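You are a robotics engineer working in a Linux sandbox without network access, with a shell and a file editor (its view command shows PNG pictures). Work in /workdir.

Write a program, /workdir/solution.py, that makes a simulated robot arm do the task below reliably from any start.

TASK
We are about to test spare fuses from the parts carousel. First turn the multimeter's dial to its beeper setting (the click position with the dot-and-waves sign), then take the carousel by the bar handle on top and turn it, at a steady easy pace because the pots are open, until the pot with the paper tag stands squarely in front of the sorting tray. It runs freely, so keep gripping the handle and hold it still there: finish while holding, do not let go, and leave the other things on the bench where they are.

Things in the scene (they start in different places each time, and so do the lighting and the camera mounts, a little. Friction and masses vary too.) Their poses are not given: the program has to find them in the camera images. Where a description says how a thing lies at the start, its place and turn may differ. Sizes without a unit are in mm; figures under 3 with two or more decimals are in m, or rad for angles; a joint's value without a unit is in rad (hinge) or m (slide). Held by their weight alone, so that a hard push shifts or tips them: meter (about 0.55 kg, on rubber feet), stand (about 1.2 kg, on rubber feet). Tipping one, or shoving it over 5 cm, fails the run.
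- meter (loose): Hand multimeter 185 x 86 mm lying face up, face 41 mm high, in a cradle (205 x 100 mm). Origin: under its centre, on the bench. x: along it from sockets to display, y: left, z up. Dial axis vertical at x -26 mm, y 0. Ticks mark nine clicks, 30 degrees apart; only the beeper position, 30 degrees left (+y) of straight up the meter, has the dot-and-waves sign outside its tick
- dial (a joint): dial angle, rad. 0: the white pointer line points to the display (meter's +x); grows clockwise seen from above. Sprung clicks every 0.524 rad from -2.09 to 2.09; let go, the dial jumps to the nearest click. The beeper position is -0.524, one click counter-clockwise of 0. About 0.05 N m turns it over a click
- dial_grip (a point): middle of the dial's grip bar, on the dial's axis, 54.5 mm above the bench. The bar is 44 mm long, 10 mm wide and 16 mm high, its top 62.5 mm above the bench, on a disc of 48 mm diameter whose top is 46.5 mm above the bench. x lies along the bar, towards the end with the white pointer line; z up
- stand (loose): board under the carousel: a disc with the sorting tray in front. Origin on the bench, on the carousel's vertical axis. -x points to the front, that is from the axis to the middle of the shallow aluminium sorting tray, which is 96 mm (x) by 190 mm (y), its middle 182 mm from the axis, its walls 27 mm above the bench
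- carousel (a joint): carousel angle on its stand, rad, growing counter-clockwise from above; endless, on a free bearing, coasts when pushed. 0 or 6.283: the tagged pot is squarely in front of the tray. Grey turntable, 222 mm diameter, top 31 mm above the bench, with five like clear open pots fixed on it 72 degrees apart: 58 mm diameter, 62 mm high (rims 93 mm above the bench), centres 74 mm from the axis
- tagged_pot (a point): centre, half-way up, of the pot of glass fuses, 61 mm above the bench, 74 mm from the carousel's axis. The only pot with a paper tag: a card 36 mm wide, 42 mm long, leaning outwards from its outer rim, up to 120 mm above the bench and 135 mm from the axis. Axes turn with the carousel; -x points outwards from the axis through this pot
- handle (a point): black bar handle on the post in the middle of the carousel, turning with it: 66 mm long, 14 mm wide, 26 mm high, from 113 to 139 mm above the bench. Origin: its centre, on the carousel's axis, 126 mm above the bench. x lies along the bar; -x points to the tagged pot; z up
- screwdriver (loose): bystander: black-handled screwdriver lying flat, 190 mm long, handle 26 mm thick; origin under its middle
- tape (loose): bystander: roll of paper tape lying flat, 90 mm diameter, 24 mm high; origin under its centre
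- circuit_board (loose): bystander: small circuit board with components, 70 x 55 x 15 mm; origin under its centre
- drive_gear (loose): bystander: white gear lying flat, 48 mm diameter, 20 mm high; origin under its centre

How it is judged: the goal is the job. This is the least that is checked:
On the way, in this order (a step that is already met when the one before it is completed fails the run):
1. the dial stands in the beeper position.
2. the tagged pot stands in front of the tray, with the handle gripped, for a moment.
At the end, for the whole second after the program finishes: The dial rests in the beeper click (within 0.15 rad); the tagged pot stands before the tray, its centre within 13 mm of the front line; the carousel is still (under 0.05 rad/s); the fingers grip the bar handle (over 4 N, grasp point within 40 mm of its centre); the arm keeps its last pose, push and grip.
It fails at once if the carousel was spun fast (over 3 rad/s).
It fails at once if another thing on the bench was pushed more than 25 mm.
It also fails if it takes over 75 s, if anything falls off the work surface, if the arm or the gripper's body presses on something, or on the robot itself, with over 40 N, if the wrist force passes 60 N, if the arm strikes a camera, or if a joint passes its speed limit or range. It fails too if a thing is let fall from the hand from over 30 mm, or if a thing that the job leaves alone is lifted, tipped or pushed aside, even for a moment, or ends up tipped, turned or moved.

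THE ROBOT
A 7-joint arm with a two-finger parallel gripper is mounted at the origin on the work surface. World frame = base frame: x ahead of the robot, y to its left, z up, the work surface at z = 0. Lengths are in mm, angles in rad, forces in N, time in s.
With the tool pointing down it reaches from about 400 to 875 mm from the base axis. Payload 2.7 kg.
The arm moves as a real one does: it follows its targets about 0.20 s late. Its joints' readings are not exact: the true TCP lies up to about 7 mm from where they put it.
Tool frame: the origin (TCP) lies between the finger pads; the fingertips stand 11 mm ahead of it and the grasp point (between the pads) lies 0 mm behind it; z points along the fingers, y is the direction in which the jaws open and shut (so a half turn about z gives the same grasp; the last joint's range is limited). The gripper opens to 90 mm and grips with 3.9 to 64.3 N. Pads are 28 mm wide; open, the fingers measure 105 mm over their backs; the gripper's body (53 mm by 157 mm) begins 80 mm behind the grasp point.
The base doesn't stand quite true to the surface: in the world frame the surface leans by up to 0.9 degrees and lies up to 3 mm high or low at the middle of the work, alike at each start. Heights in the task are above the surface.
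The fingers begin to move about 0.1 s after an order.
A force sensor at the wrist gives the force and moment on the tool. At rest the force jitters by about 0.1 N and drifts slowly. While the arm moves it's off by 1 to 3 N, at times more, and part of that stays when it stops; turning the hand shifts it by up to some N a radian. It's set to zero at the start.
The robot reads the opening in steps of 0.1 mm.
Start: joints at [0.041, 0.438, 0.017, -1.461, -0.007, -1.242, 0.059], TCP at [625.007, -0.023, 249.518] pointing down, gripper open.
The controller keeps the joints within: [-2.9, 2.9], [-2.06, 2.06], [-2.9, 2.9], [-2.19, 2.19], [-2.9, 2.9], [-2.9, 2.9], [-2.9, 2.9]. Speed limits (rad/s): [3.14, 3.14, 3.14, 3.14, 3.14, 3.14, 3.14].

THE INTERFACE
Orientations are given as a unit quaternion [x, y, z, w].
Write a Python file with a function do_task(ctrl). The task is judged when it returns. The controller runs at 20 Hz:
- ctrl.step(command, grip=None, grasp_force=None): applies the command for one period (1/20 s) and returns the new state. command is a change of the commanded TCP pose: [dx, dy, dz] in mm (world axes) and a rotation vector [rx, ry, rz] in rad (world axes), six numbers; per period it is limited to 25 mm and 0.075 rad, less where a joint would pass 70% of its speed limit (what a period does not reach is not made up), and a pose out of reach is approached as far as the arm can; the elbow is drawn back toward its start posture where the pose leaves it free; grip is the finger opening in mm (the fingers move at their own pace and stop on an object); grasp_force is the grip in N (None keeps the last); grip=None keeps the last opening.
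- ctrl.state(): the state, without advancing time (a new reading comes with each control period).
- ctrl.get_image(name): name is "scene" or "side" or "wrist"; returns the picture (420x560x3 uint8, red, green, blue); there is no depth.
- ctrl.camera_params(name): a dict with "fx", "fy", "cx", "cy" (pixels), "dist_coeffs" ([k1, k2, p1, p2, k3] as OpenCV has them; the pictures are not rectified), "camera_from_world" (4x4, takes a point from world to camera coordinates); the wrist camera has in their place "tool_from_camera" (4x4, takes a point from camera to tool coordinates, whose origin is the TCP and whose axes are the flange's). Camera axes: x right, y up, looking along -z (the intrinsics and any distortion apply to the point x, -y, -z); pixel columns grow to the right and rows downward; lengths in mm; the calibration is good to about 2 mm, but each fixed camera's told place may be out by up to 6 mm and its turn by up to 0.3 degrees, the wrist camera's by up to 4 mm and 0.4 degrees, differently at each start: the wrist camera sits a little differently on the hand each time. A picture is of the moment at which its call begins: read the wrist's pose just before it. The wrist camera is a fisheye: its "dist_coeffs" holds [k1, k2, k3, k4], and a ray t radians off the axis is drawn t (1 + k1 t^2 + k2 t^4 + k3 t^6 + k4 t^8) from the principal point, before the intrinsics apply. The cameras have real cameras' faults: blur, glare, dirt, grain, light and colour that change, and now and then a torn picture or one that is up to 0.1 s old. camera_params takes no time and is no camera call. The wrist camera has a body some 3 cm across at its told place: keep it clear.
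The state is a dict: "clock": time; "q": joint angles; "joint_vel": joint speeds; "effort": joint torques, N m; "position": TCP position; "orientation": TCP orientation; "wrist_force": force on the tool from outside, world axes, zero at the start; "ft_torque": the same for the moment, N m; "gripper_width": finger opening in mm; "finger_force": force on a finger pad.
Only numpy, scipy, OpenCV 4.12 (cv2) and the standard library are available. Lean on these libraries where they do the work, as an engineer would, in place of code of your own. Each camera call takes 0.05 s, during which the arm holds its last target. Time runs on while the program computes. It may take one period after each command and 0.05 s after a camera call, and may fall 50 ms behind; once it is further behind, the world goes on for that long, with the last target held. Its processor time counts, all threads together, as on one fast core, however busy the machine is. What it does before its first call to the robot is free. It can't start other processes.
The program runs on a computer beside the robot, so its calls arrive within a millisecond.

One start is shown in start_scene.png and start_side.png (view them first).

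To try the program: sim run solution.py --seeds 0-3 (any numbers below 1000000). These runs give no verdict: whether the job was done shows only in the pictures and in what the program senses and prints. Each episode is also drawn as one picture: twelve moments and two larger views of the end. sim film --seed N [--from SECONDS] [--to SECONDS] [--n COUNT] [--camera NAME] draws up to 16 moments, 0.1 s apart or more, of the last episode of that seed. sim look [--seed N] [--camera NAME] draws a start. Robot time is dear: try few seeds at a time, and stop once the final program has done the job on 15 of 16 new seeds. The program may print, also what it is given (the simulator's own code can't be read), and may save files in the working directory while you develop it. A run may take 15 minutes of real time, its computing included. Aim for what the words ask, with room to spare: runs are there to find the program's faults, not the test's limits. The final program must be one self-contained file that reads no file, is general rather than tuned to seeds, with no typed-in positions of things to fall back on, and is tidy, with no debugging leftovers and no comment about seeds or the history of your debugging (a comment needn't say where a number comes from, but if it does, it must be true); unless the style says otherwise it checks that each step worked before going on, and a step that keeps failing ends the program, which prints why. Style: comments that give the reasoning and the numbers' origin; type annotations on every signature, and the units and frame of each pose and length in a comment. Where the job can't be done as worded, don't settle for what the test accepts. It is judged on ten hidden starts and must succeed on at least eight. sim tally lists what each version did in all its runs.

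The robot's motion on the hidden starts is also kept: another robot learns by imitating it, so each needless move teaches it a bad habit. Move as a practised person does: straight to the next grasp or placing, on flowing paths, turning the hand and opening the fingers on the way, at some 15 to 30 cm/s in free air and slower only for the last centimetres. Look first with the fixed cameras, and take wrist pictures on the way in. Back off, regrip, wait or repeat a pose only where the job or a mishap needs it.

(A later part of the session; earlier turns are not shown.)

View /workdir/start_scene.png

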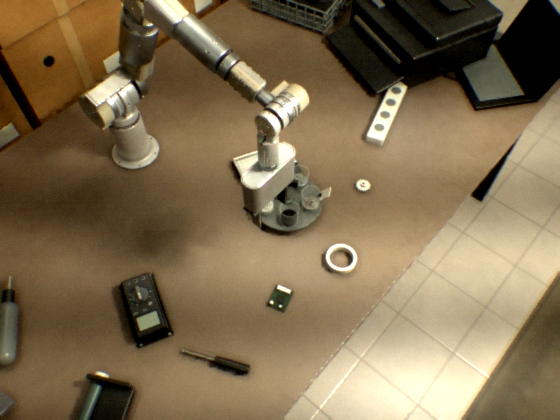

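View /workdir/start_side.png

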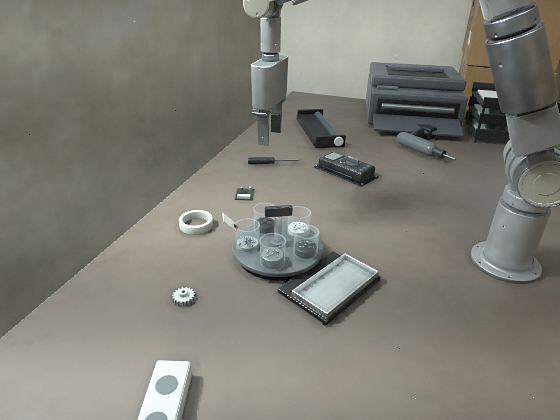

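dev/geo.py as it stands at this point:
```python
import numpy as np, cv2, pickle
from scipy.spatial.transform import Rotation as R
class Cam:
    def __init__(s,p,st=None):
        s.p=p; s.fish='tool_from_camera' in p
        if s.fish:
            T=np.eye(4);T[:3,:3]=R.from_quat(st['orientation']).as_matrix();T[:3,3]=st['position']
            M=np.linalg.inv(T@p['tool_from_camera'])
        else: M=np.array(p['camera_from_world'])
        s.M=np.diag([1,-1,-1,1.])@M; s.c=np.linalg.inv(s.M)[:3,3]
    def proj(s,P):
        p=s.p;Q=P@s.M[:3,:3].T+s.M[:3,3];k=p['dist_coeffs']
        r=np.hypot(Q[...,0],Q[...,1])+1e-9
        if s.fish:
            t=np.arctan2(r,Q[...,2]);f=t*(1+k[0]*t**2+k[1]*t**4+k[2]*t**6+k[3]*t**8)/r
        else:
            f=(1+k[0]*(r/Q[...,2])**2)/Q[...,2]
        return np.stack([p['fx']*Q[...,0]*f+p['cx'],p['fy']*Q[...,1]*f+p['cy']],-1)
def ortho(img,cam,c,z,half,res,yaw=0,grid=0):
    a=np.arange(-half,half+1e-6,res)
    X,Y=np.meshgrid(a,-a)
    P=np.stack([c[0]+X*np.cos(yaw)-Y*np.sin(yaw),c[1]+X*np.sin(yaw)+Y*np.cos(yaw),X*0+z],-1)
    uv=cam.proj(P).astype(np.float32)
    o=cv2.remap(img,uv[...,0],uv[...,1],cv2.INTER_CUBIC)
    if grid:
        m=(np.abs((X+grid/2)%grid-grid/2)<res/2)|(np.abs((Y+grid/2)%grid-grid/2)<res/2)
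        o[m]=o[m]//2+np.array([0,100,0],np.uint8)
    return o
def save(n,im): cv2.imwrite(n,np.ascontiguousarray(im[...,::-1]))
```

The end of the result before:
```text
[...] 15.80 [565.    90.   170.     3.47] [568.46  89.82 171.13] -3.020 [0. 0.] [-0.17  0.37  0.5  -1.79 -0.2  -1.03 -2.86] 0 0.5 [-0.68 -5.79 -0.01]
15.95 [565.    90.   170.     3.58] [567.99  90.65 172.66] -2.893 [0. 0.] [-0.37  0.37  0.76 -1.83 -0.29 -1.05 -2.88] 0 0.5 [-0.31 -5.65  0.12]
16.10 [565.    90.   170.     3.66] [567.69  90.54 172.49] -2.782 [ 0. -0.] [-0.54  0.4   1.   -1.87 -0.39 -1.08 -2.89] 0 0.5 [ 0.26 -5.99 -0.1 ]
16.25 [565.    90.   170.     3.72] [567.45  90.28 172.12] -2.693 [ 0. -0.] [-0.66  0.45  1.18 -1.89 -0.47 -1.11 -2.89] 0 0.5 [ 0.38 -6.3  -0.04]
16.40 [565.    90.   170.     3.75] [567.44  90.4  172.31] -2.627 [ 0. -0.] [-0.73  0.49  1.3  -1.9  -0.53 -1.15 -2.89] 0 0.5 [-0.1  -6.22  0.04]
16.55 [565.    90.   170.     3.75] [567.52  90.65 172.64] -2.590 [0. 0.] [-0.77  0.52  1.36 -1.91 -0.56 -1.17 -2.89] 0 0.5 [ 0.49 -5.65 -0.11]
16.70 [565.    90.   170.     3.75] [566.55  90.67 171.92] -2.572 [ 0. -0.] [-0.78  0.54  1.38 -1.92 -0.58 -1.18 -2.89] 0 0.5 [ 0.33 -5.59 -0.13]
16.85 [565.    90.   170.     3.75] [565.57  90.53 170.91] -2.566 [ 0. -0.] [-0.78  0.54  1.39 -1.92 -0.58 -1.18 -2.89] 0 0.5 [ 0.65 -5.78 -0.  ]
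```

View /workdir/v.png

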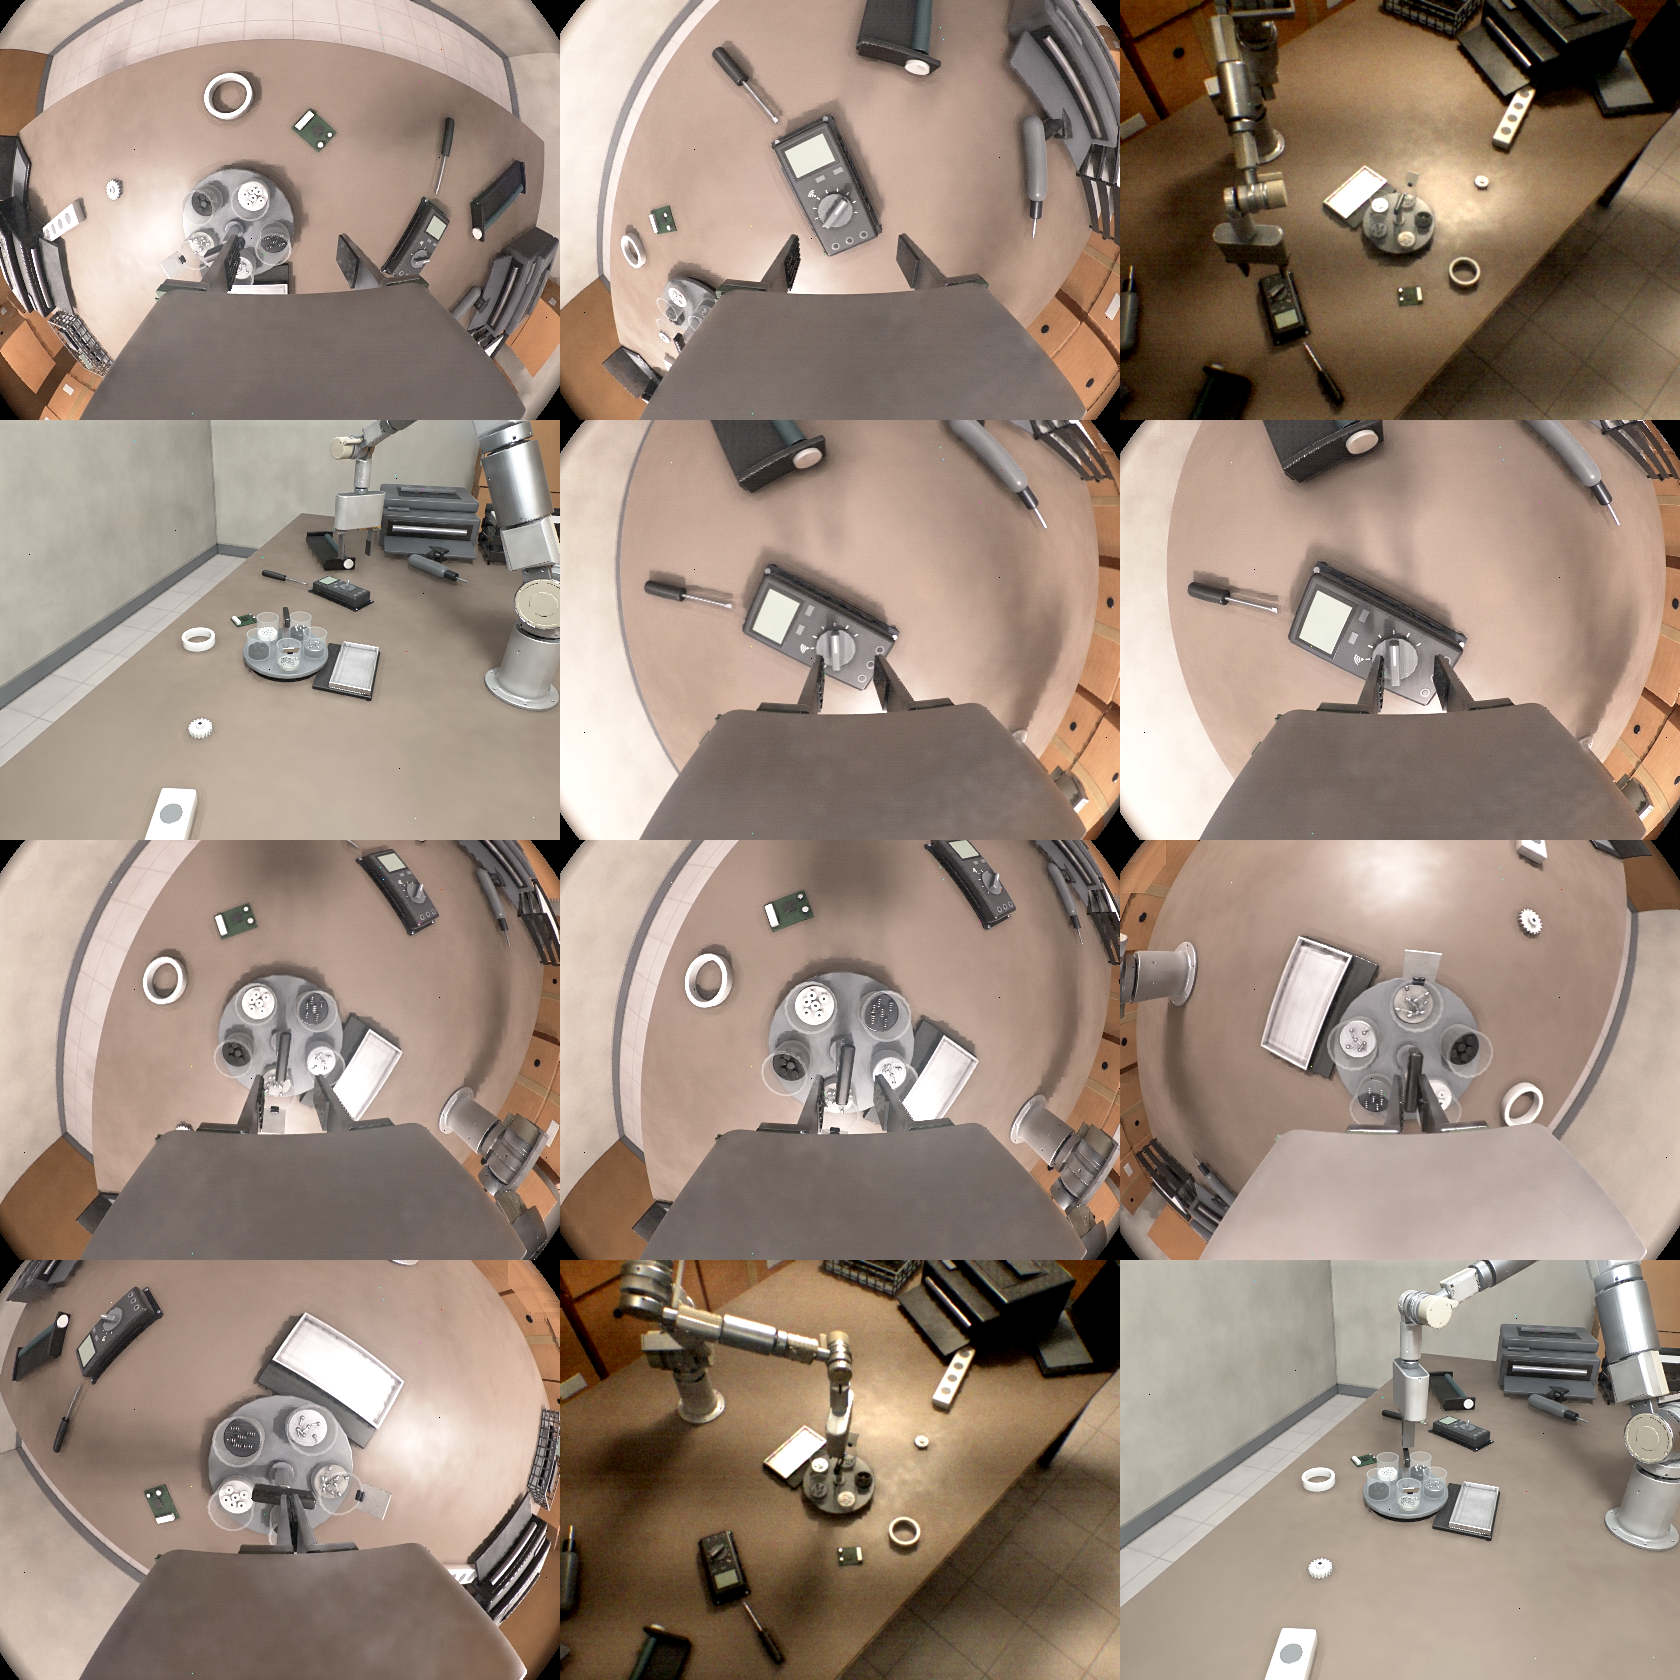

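```bash
cd /workdir; cat > dev/v3.py <<'E'
from geo import *
d=pickle.load(open('data/survey.pkl','rb'))
S={(s[0],s[1]):s for s in d['shots']}
def o(n,t,c,z,half,res,yaw,grid):
    s=S[n,t]; return ortho(s[3],Cam(d['cams'][n],s[2]),c,z,half,res,yaw,grid)
y=np.radians(-26);c=np.array([482,-320])+26*np.array([np.cos(y),np.sin(y)])
save('v.png',np.vstack([np.hstack([o('wrist',t,c,z,120,.4,y,20) for t in('m170','m125','m90')]) for z in(41,62.5)]))
save('v2.png',np.vstack([np.hstack([o('wrist',t,(565,90),z,250,.8,0,50) for t in('c230','c170b','c170c')]) for z in(27,139)]))
save('v3.png',np.vstack([np.hstack([cv2.resize(S['wrist',t][3][200:310,200:380],None,fx=5,fy=5,interpolation=cv2.INTER_CUBIC) for t in ts]) for ts in(('m170','m90'),('c170','c170b'))]))
save('v4.png',np.hstack([cv2.resize(S['side','clear'][3][170:290,230:390],None,fx=6,fy=6,interpolation=cv2.INTER_CUBIC),cv2.resize(S['scene','clear'][3][150:270,185:345],None,fx=6,fy=6,interpolation=cv2.INTER_CUBIC)]))
E
python3 dev/v3.py
```

View /workdir/v.png

View /workdir/v2.png

View /workdir/v3.png

View /workdir/v4.png

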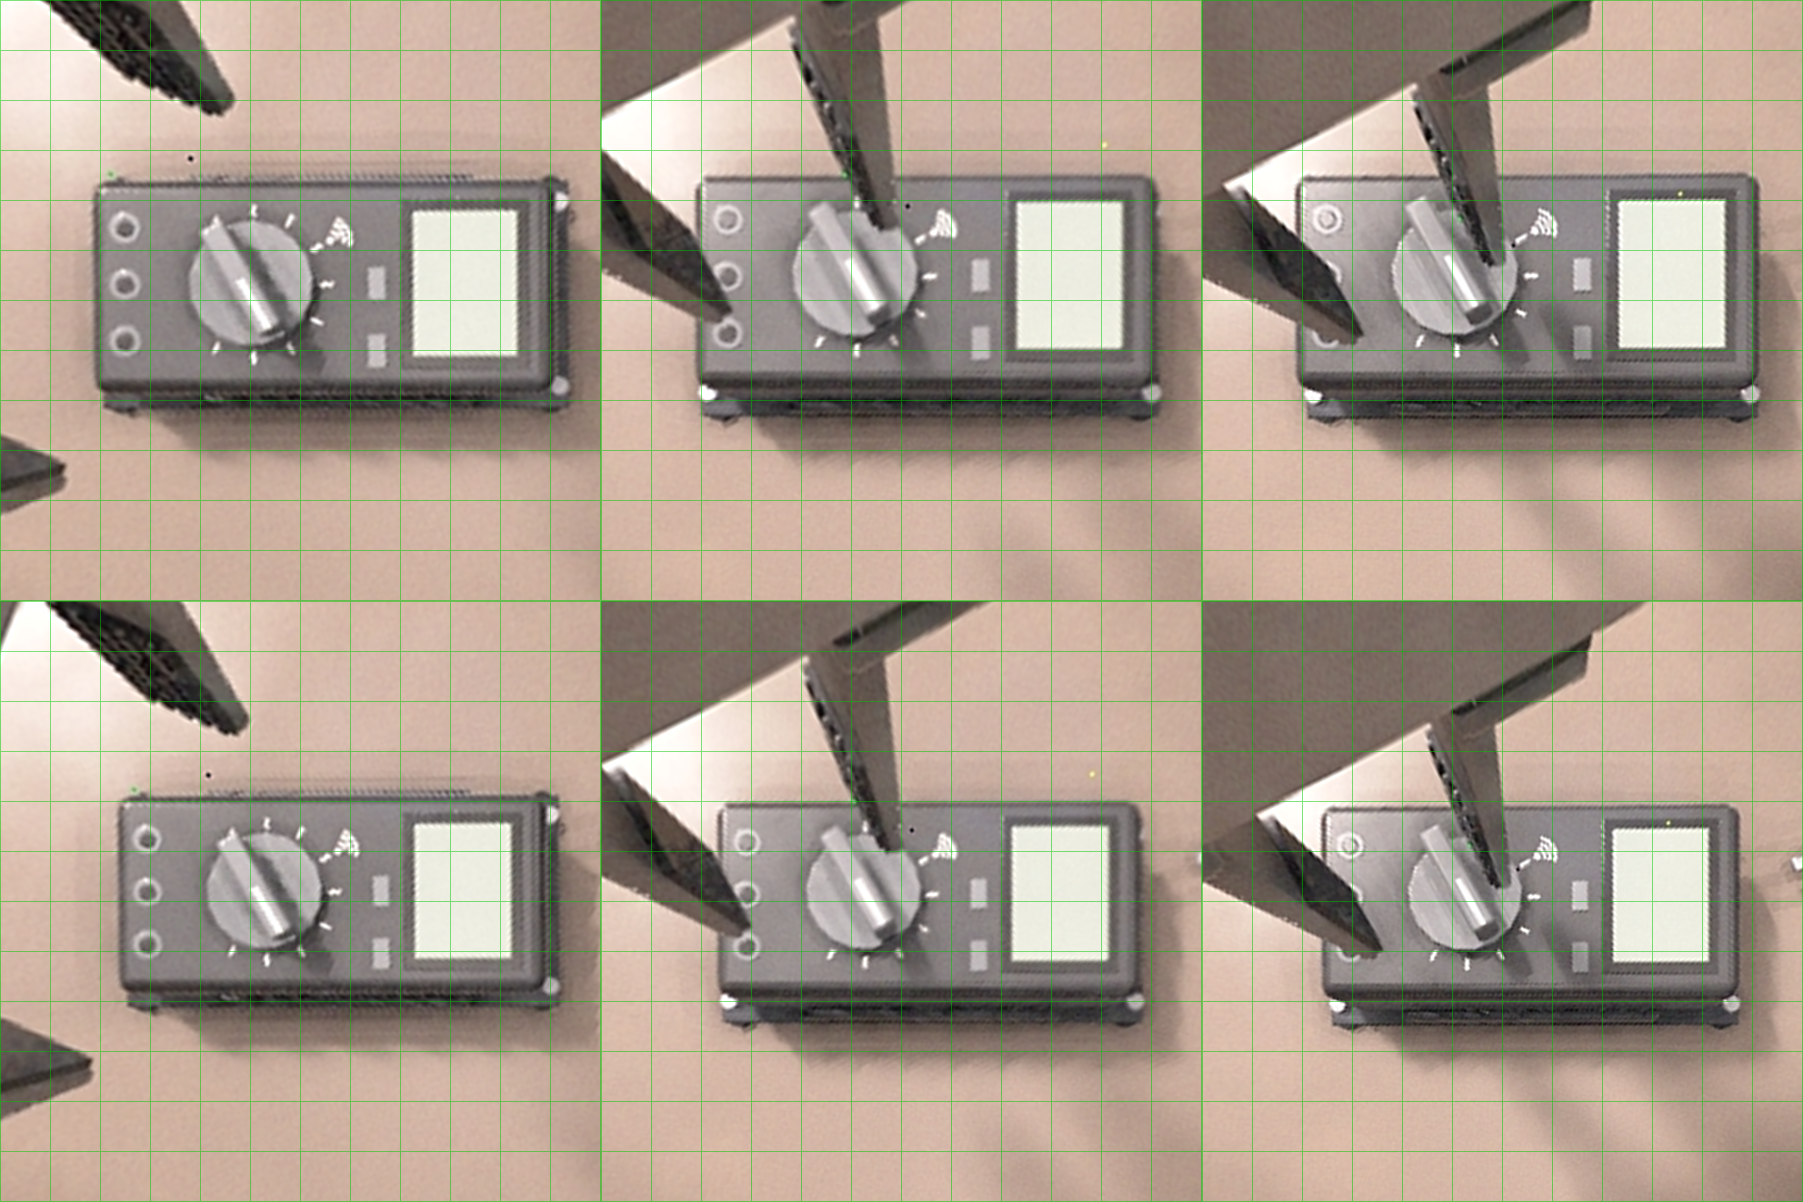

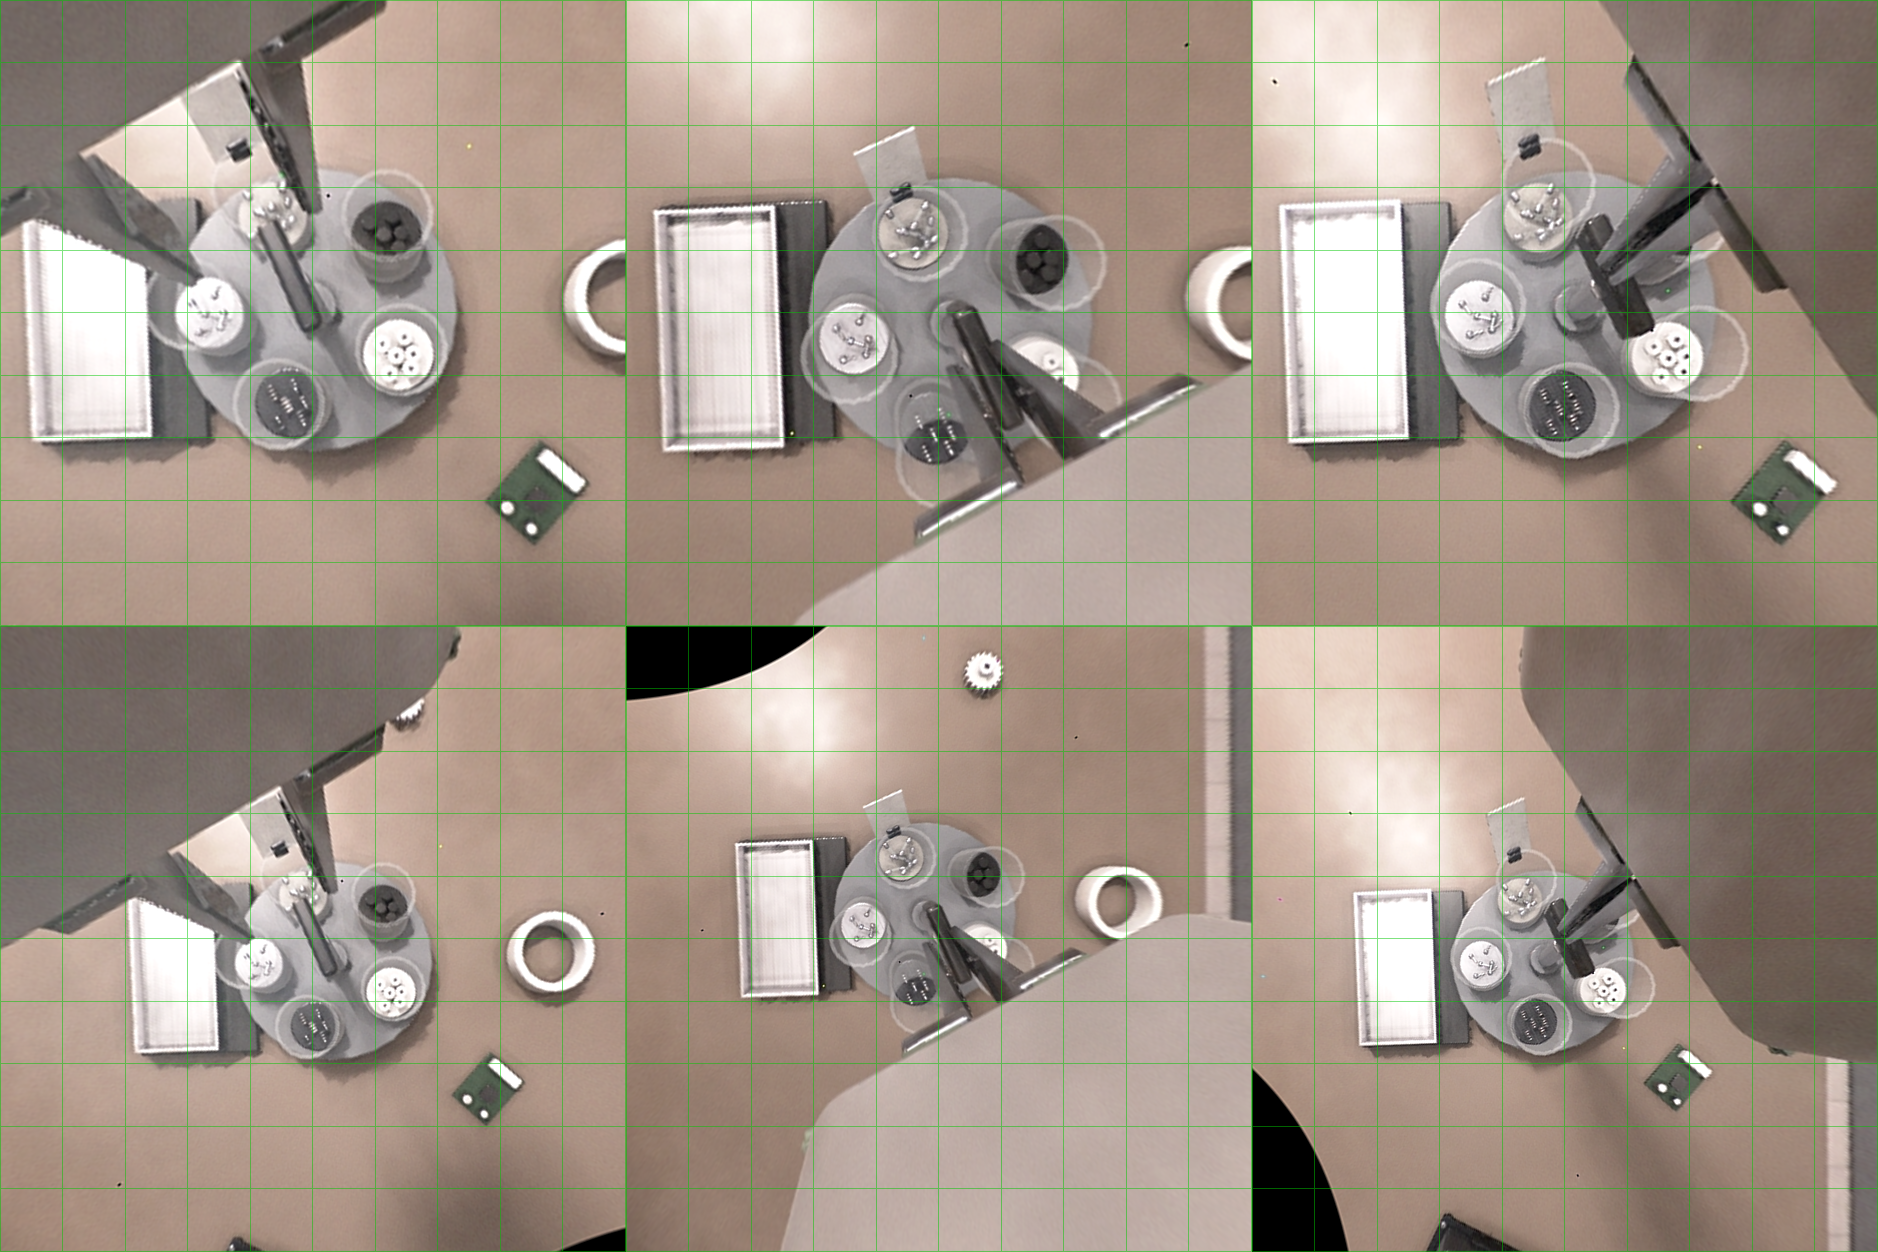

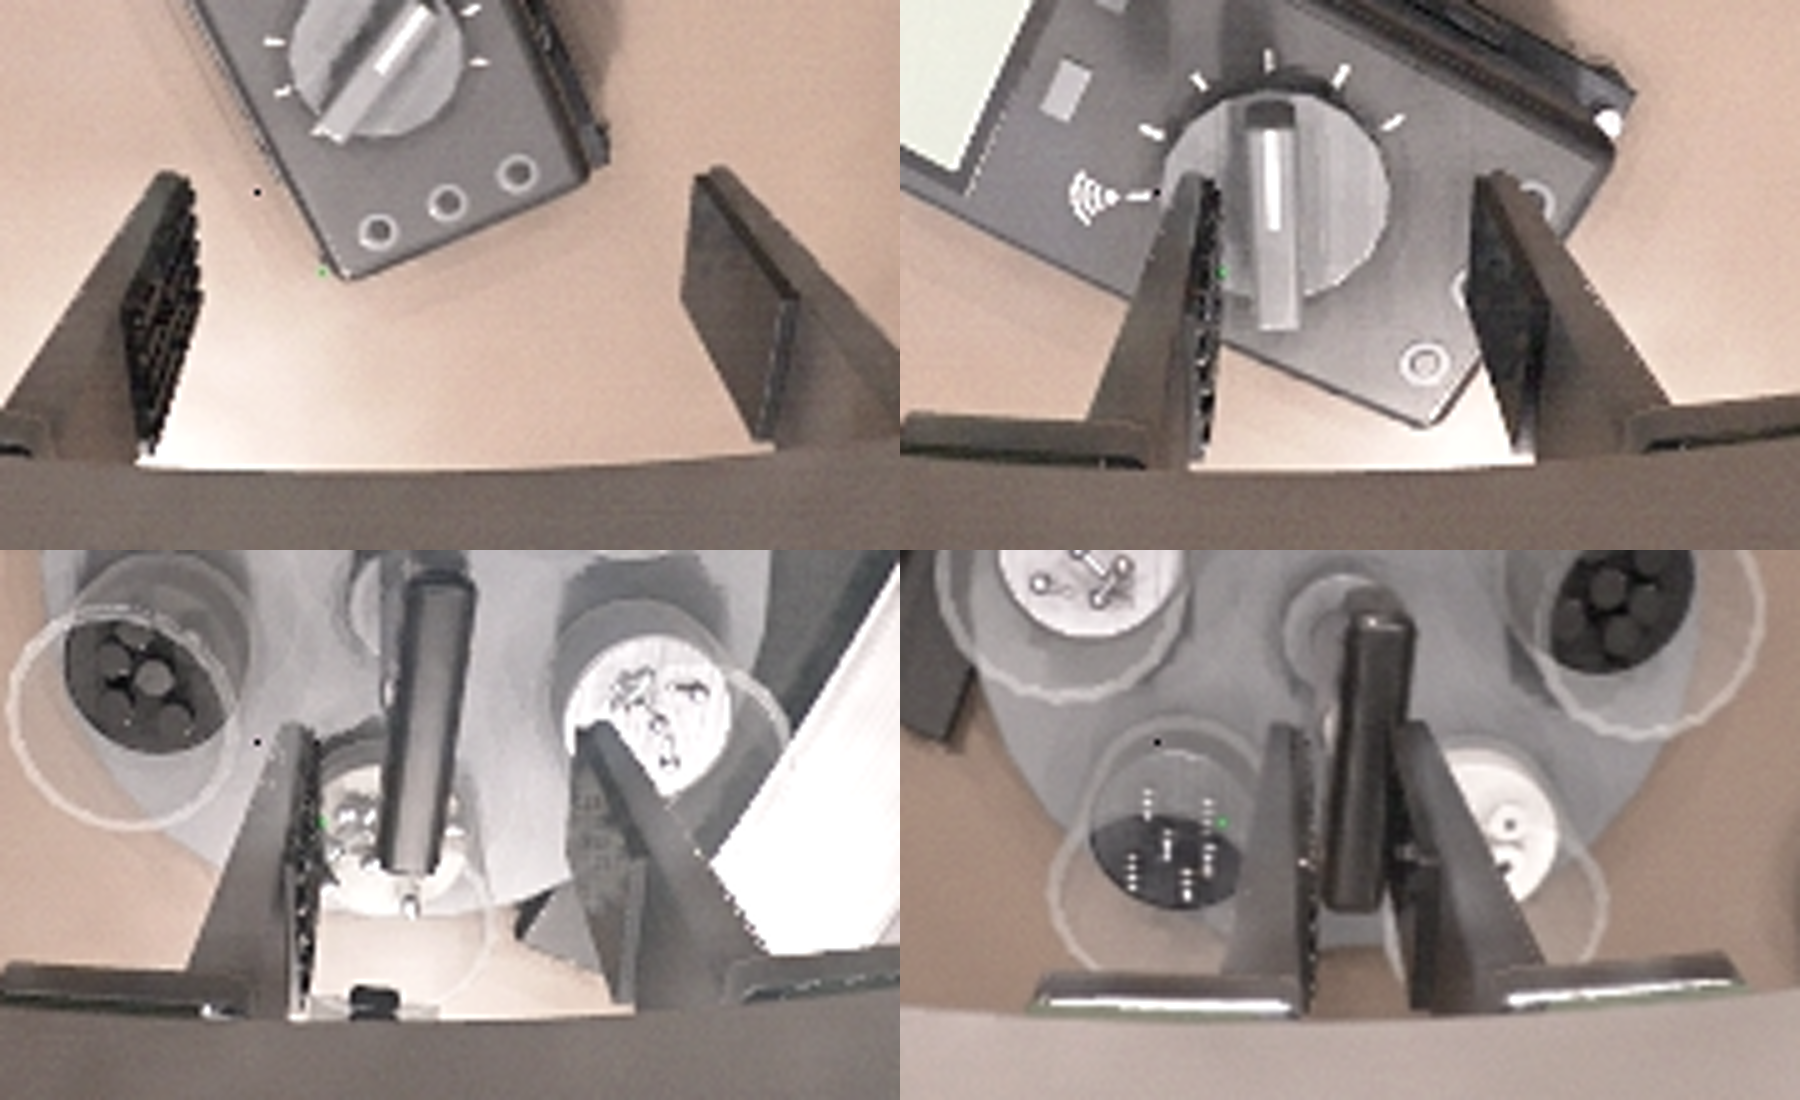

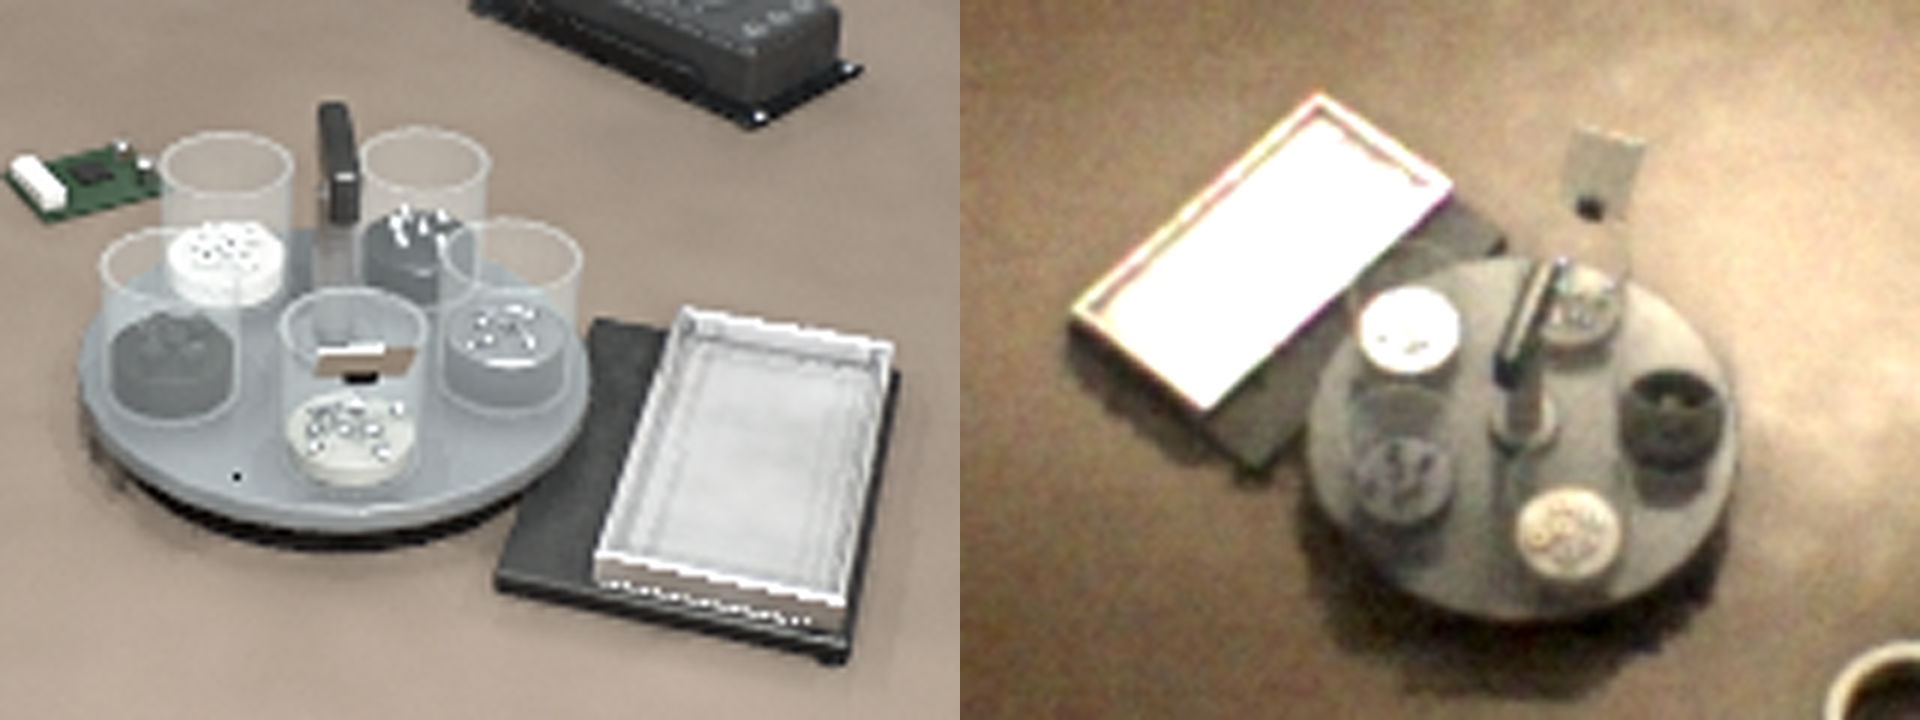

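```bash
cd /workdir; cat > dev/v4.py <<'E'
from geo import *
from scipy.optimize import least_squares
d=pickle.load(open('data/survey.pkl','rb'))
S={(s[0],s[1]):s for s in d['shots']}
p=d['cams']['wrist']
c=Cam(p,dict(orientation=[0,0,0,1],position=[0,0,0]))
f=lambda X,Y:np.array([200+X/5-.4,200+Y/5-.4])
# tip front / tip back inner corners
obs=[((14,44.85,11),f(697,178)),((-14,44.85,11),f(682,298)),((14,-44.85,11),f(190,180)),((-14,-44.85,11),f(204,297)),
((14,22.5,11),f(1478-900,180)),((-14,22.5,11),f(1467-900,298)),((14,-22.5,11),f(1217-900,180)),((-14,-22.5,11),f(1222-900,298))]
def r(o): return np.concatenate([c.proj(np.array(P)-o)-u for P,u in obs])
s=least_squares(r,[0,0,0]);print(s.x,s.fun.round(1))
o=s.x
def back(u,ax,v):
    def g(q):
        P=np.insert(q,ax,v);return c.proj(P-o)-u
    return np.insert(least_squares(g,[0,0]).x,ax,v).round(1)
print('pad top front',back(f(780,300),1,44.85),back(f(130,305),1,-44.85),'back',back(f(758,438),1,44.85),back(f(148,450),1,-44.85))
for u in [(720,168),(760,210),(830,290),(895,360),(160,175),(110,250),(60,325),(10,400)]: print(u,back(f(*u),0,14),back(f(*u),0,12))
ims=[]
for t in('start','m170','m125','c170c'):
    s_=S['wrist',t];w=s_[2]['gripper_width']/2
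    im=cv2.resize(s_[3][220:310,150:430],None,fx=6,fy=6,interpolation=cv2.INTER_CUBIC)
    for sg in(1,-1):
        for P in[(14,w,11),(-14,w,11),(14,w,-27),(-14,w,-27)]:
            u=(c.proj(np.array(P)*[1,sg,1]-o)-[150,220]+.5)*6-.5;cv2.circle(im,tuple(int(x) for x in u.round()),3,(0,255,0),-1)
    ims.append(im)
save('v.png',np.vstack(ims[:3]))
E
python3 dev/v4.py
```

View /workdir/v.png

```text
[ 3.43967511 -1.62716718  2.50038702] [-0.7 -1.9 -0.8  1.2  1.2 -1.9  0.4  2.2 -0.8 -1.9 -0.6  2.   0.8 -1.7
  0.4  2.5]
pad top front [ 12.9  44.8 -38.1] [ 16.  -44.8 -43.3] back [-10.4  44.8 -39.4] [ -7.9 -44.8 -43.3]
(720, 168) [14.  50.  10.9] [12.  51.7 16. ]
(760, 210) [14.  51.3 -8.6] [12.  53.1 -4.1]
(830, 290) [ 14.   52.6 -38.1] [ 12.   54.4 -34.4]
(895, 360) [ 14.   54.2 -58.4] [ 12.   56.  -55.3]
(160, 175) [ 14.  -51.    8.6] [ 12.  -52.1  13.6]
(110, 250) [ 14.  -52.7 -22.5] [ 12.  -53.9 -18.3]
(60, 325) [ 14.  -54.2 -46. ] [ 12.  -55.4 -42.5]
(10, 400) [ 14.  -55.4 -64.6] [ 12.  -56.7 -61.7]
```

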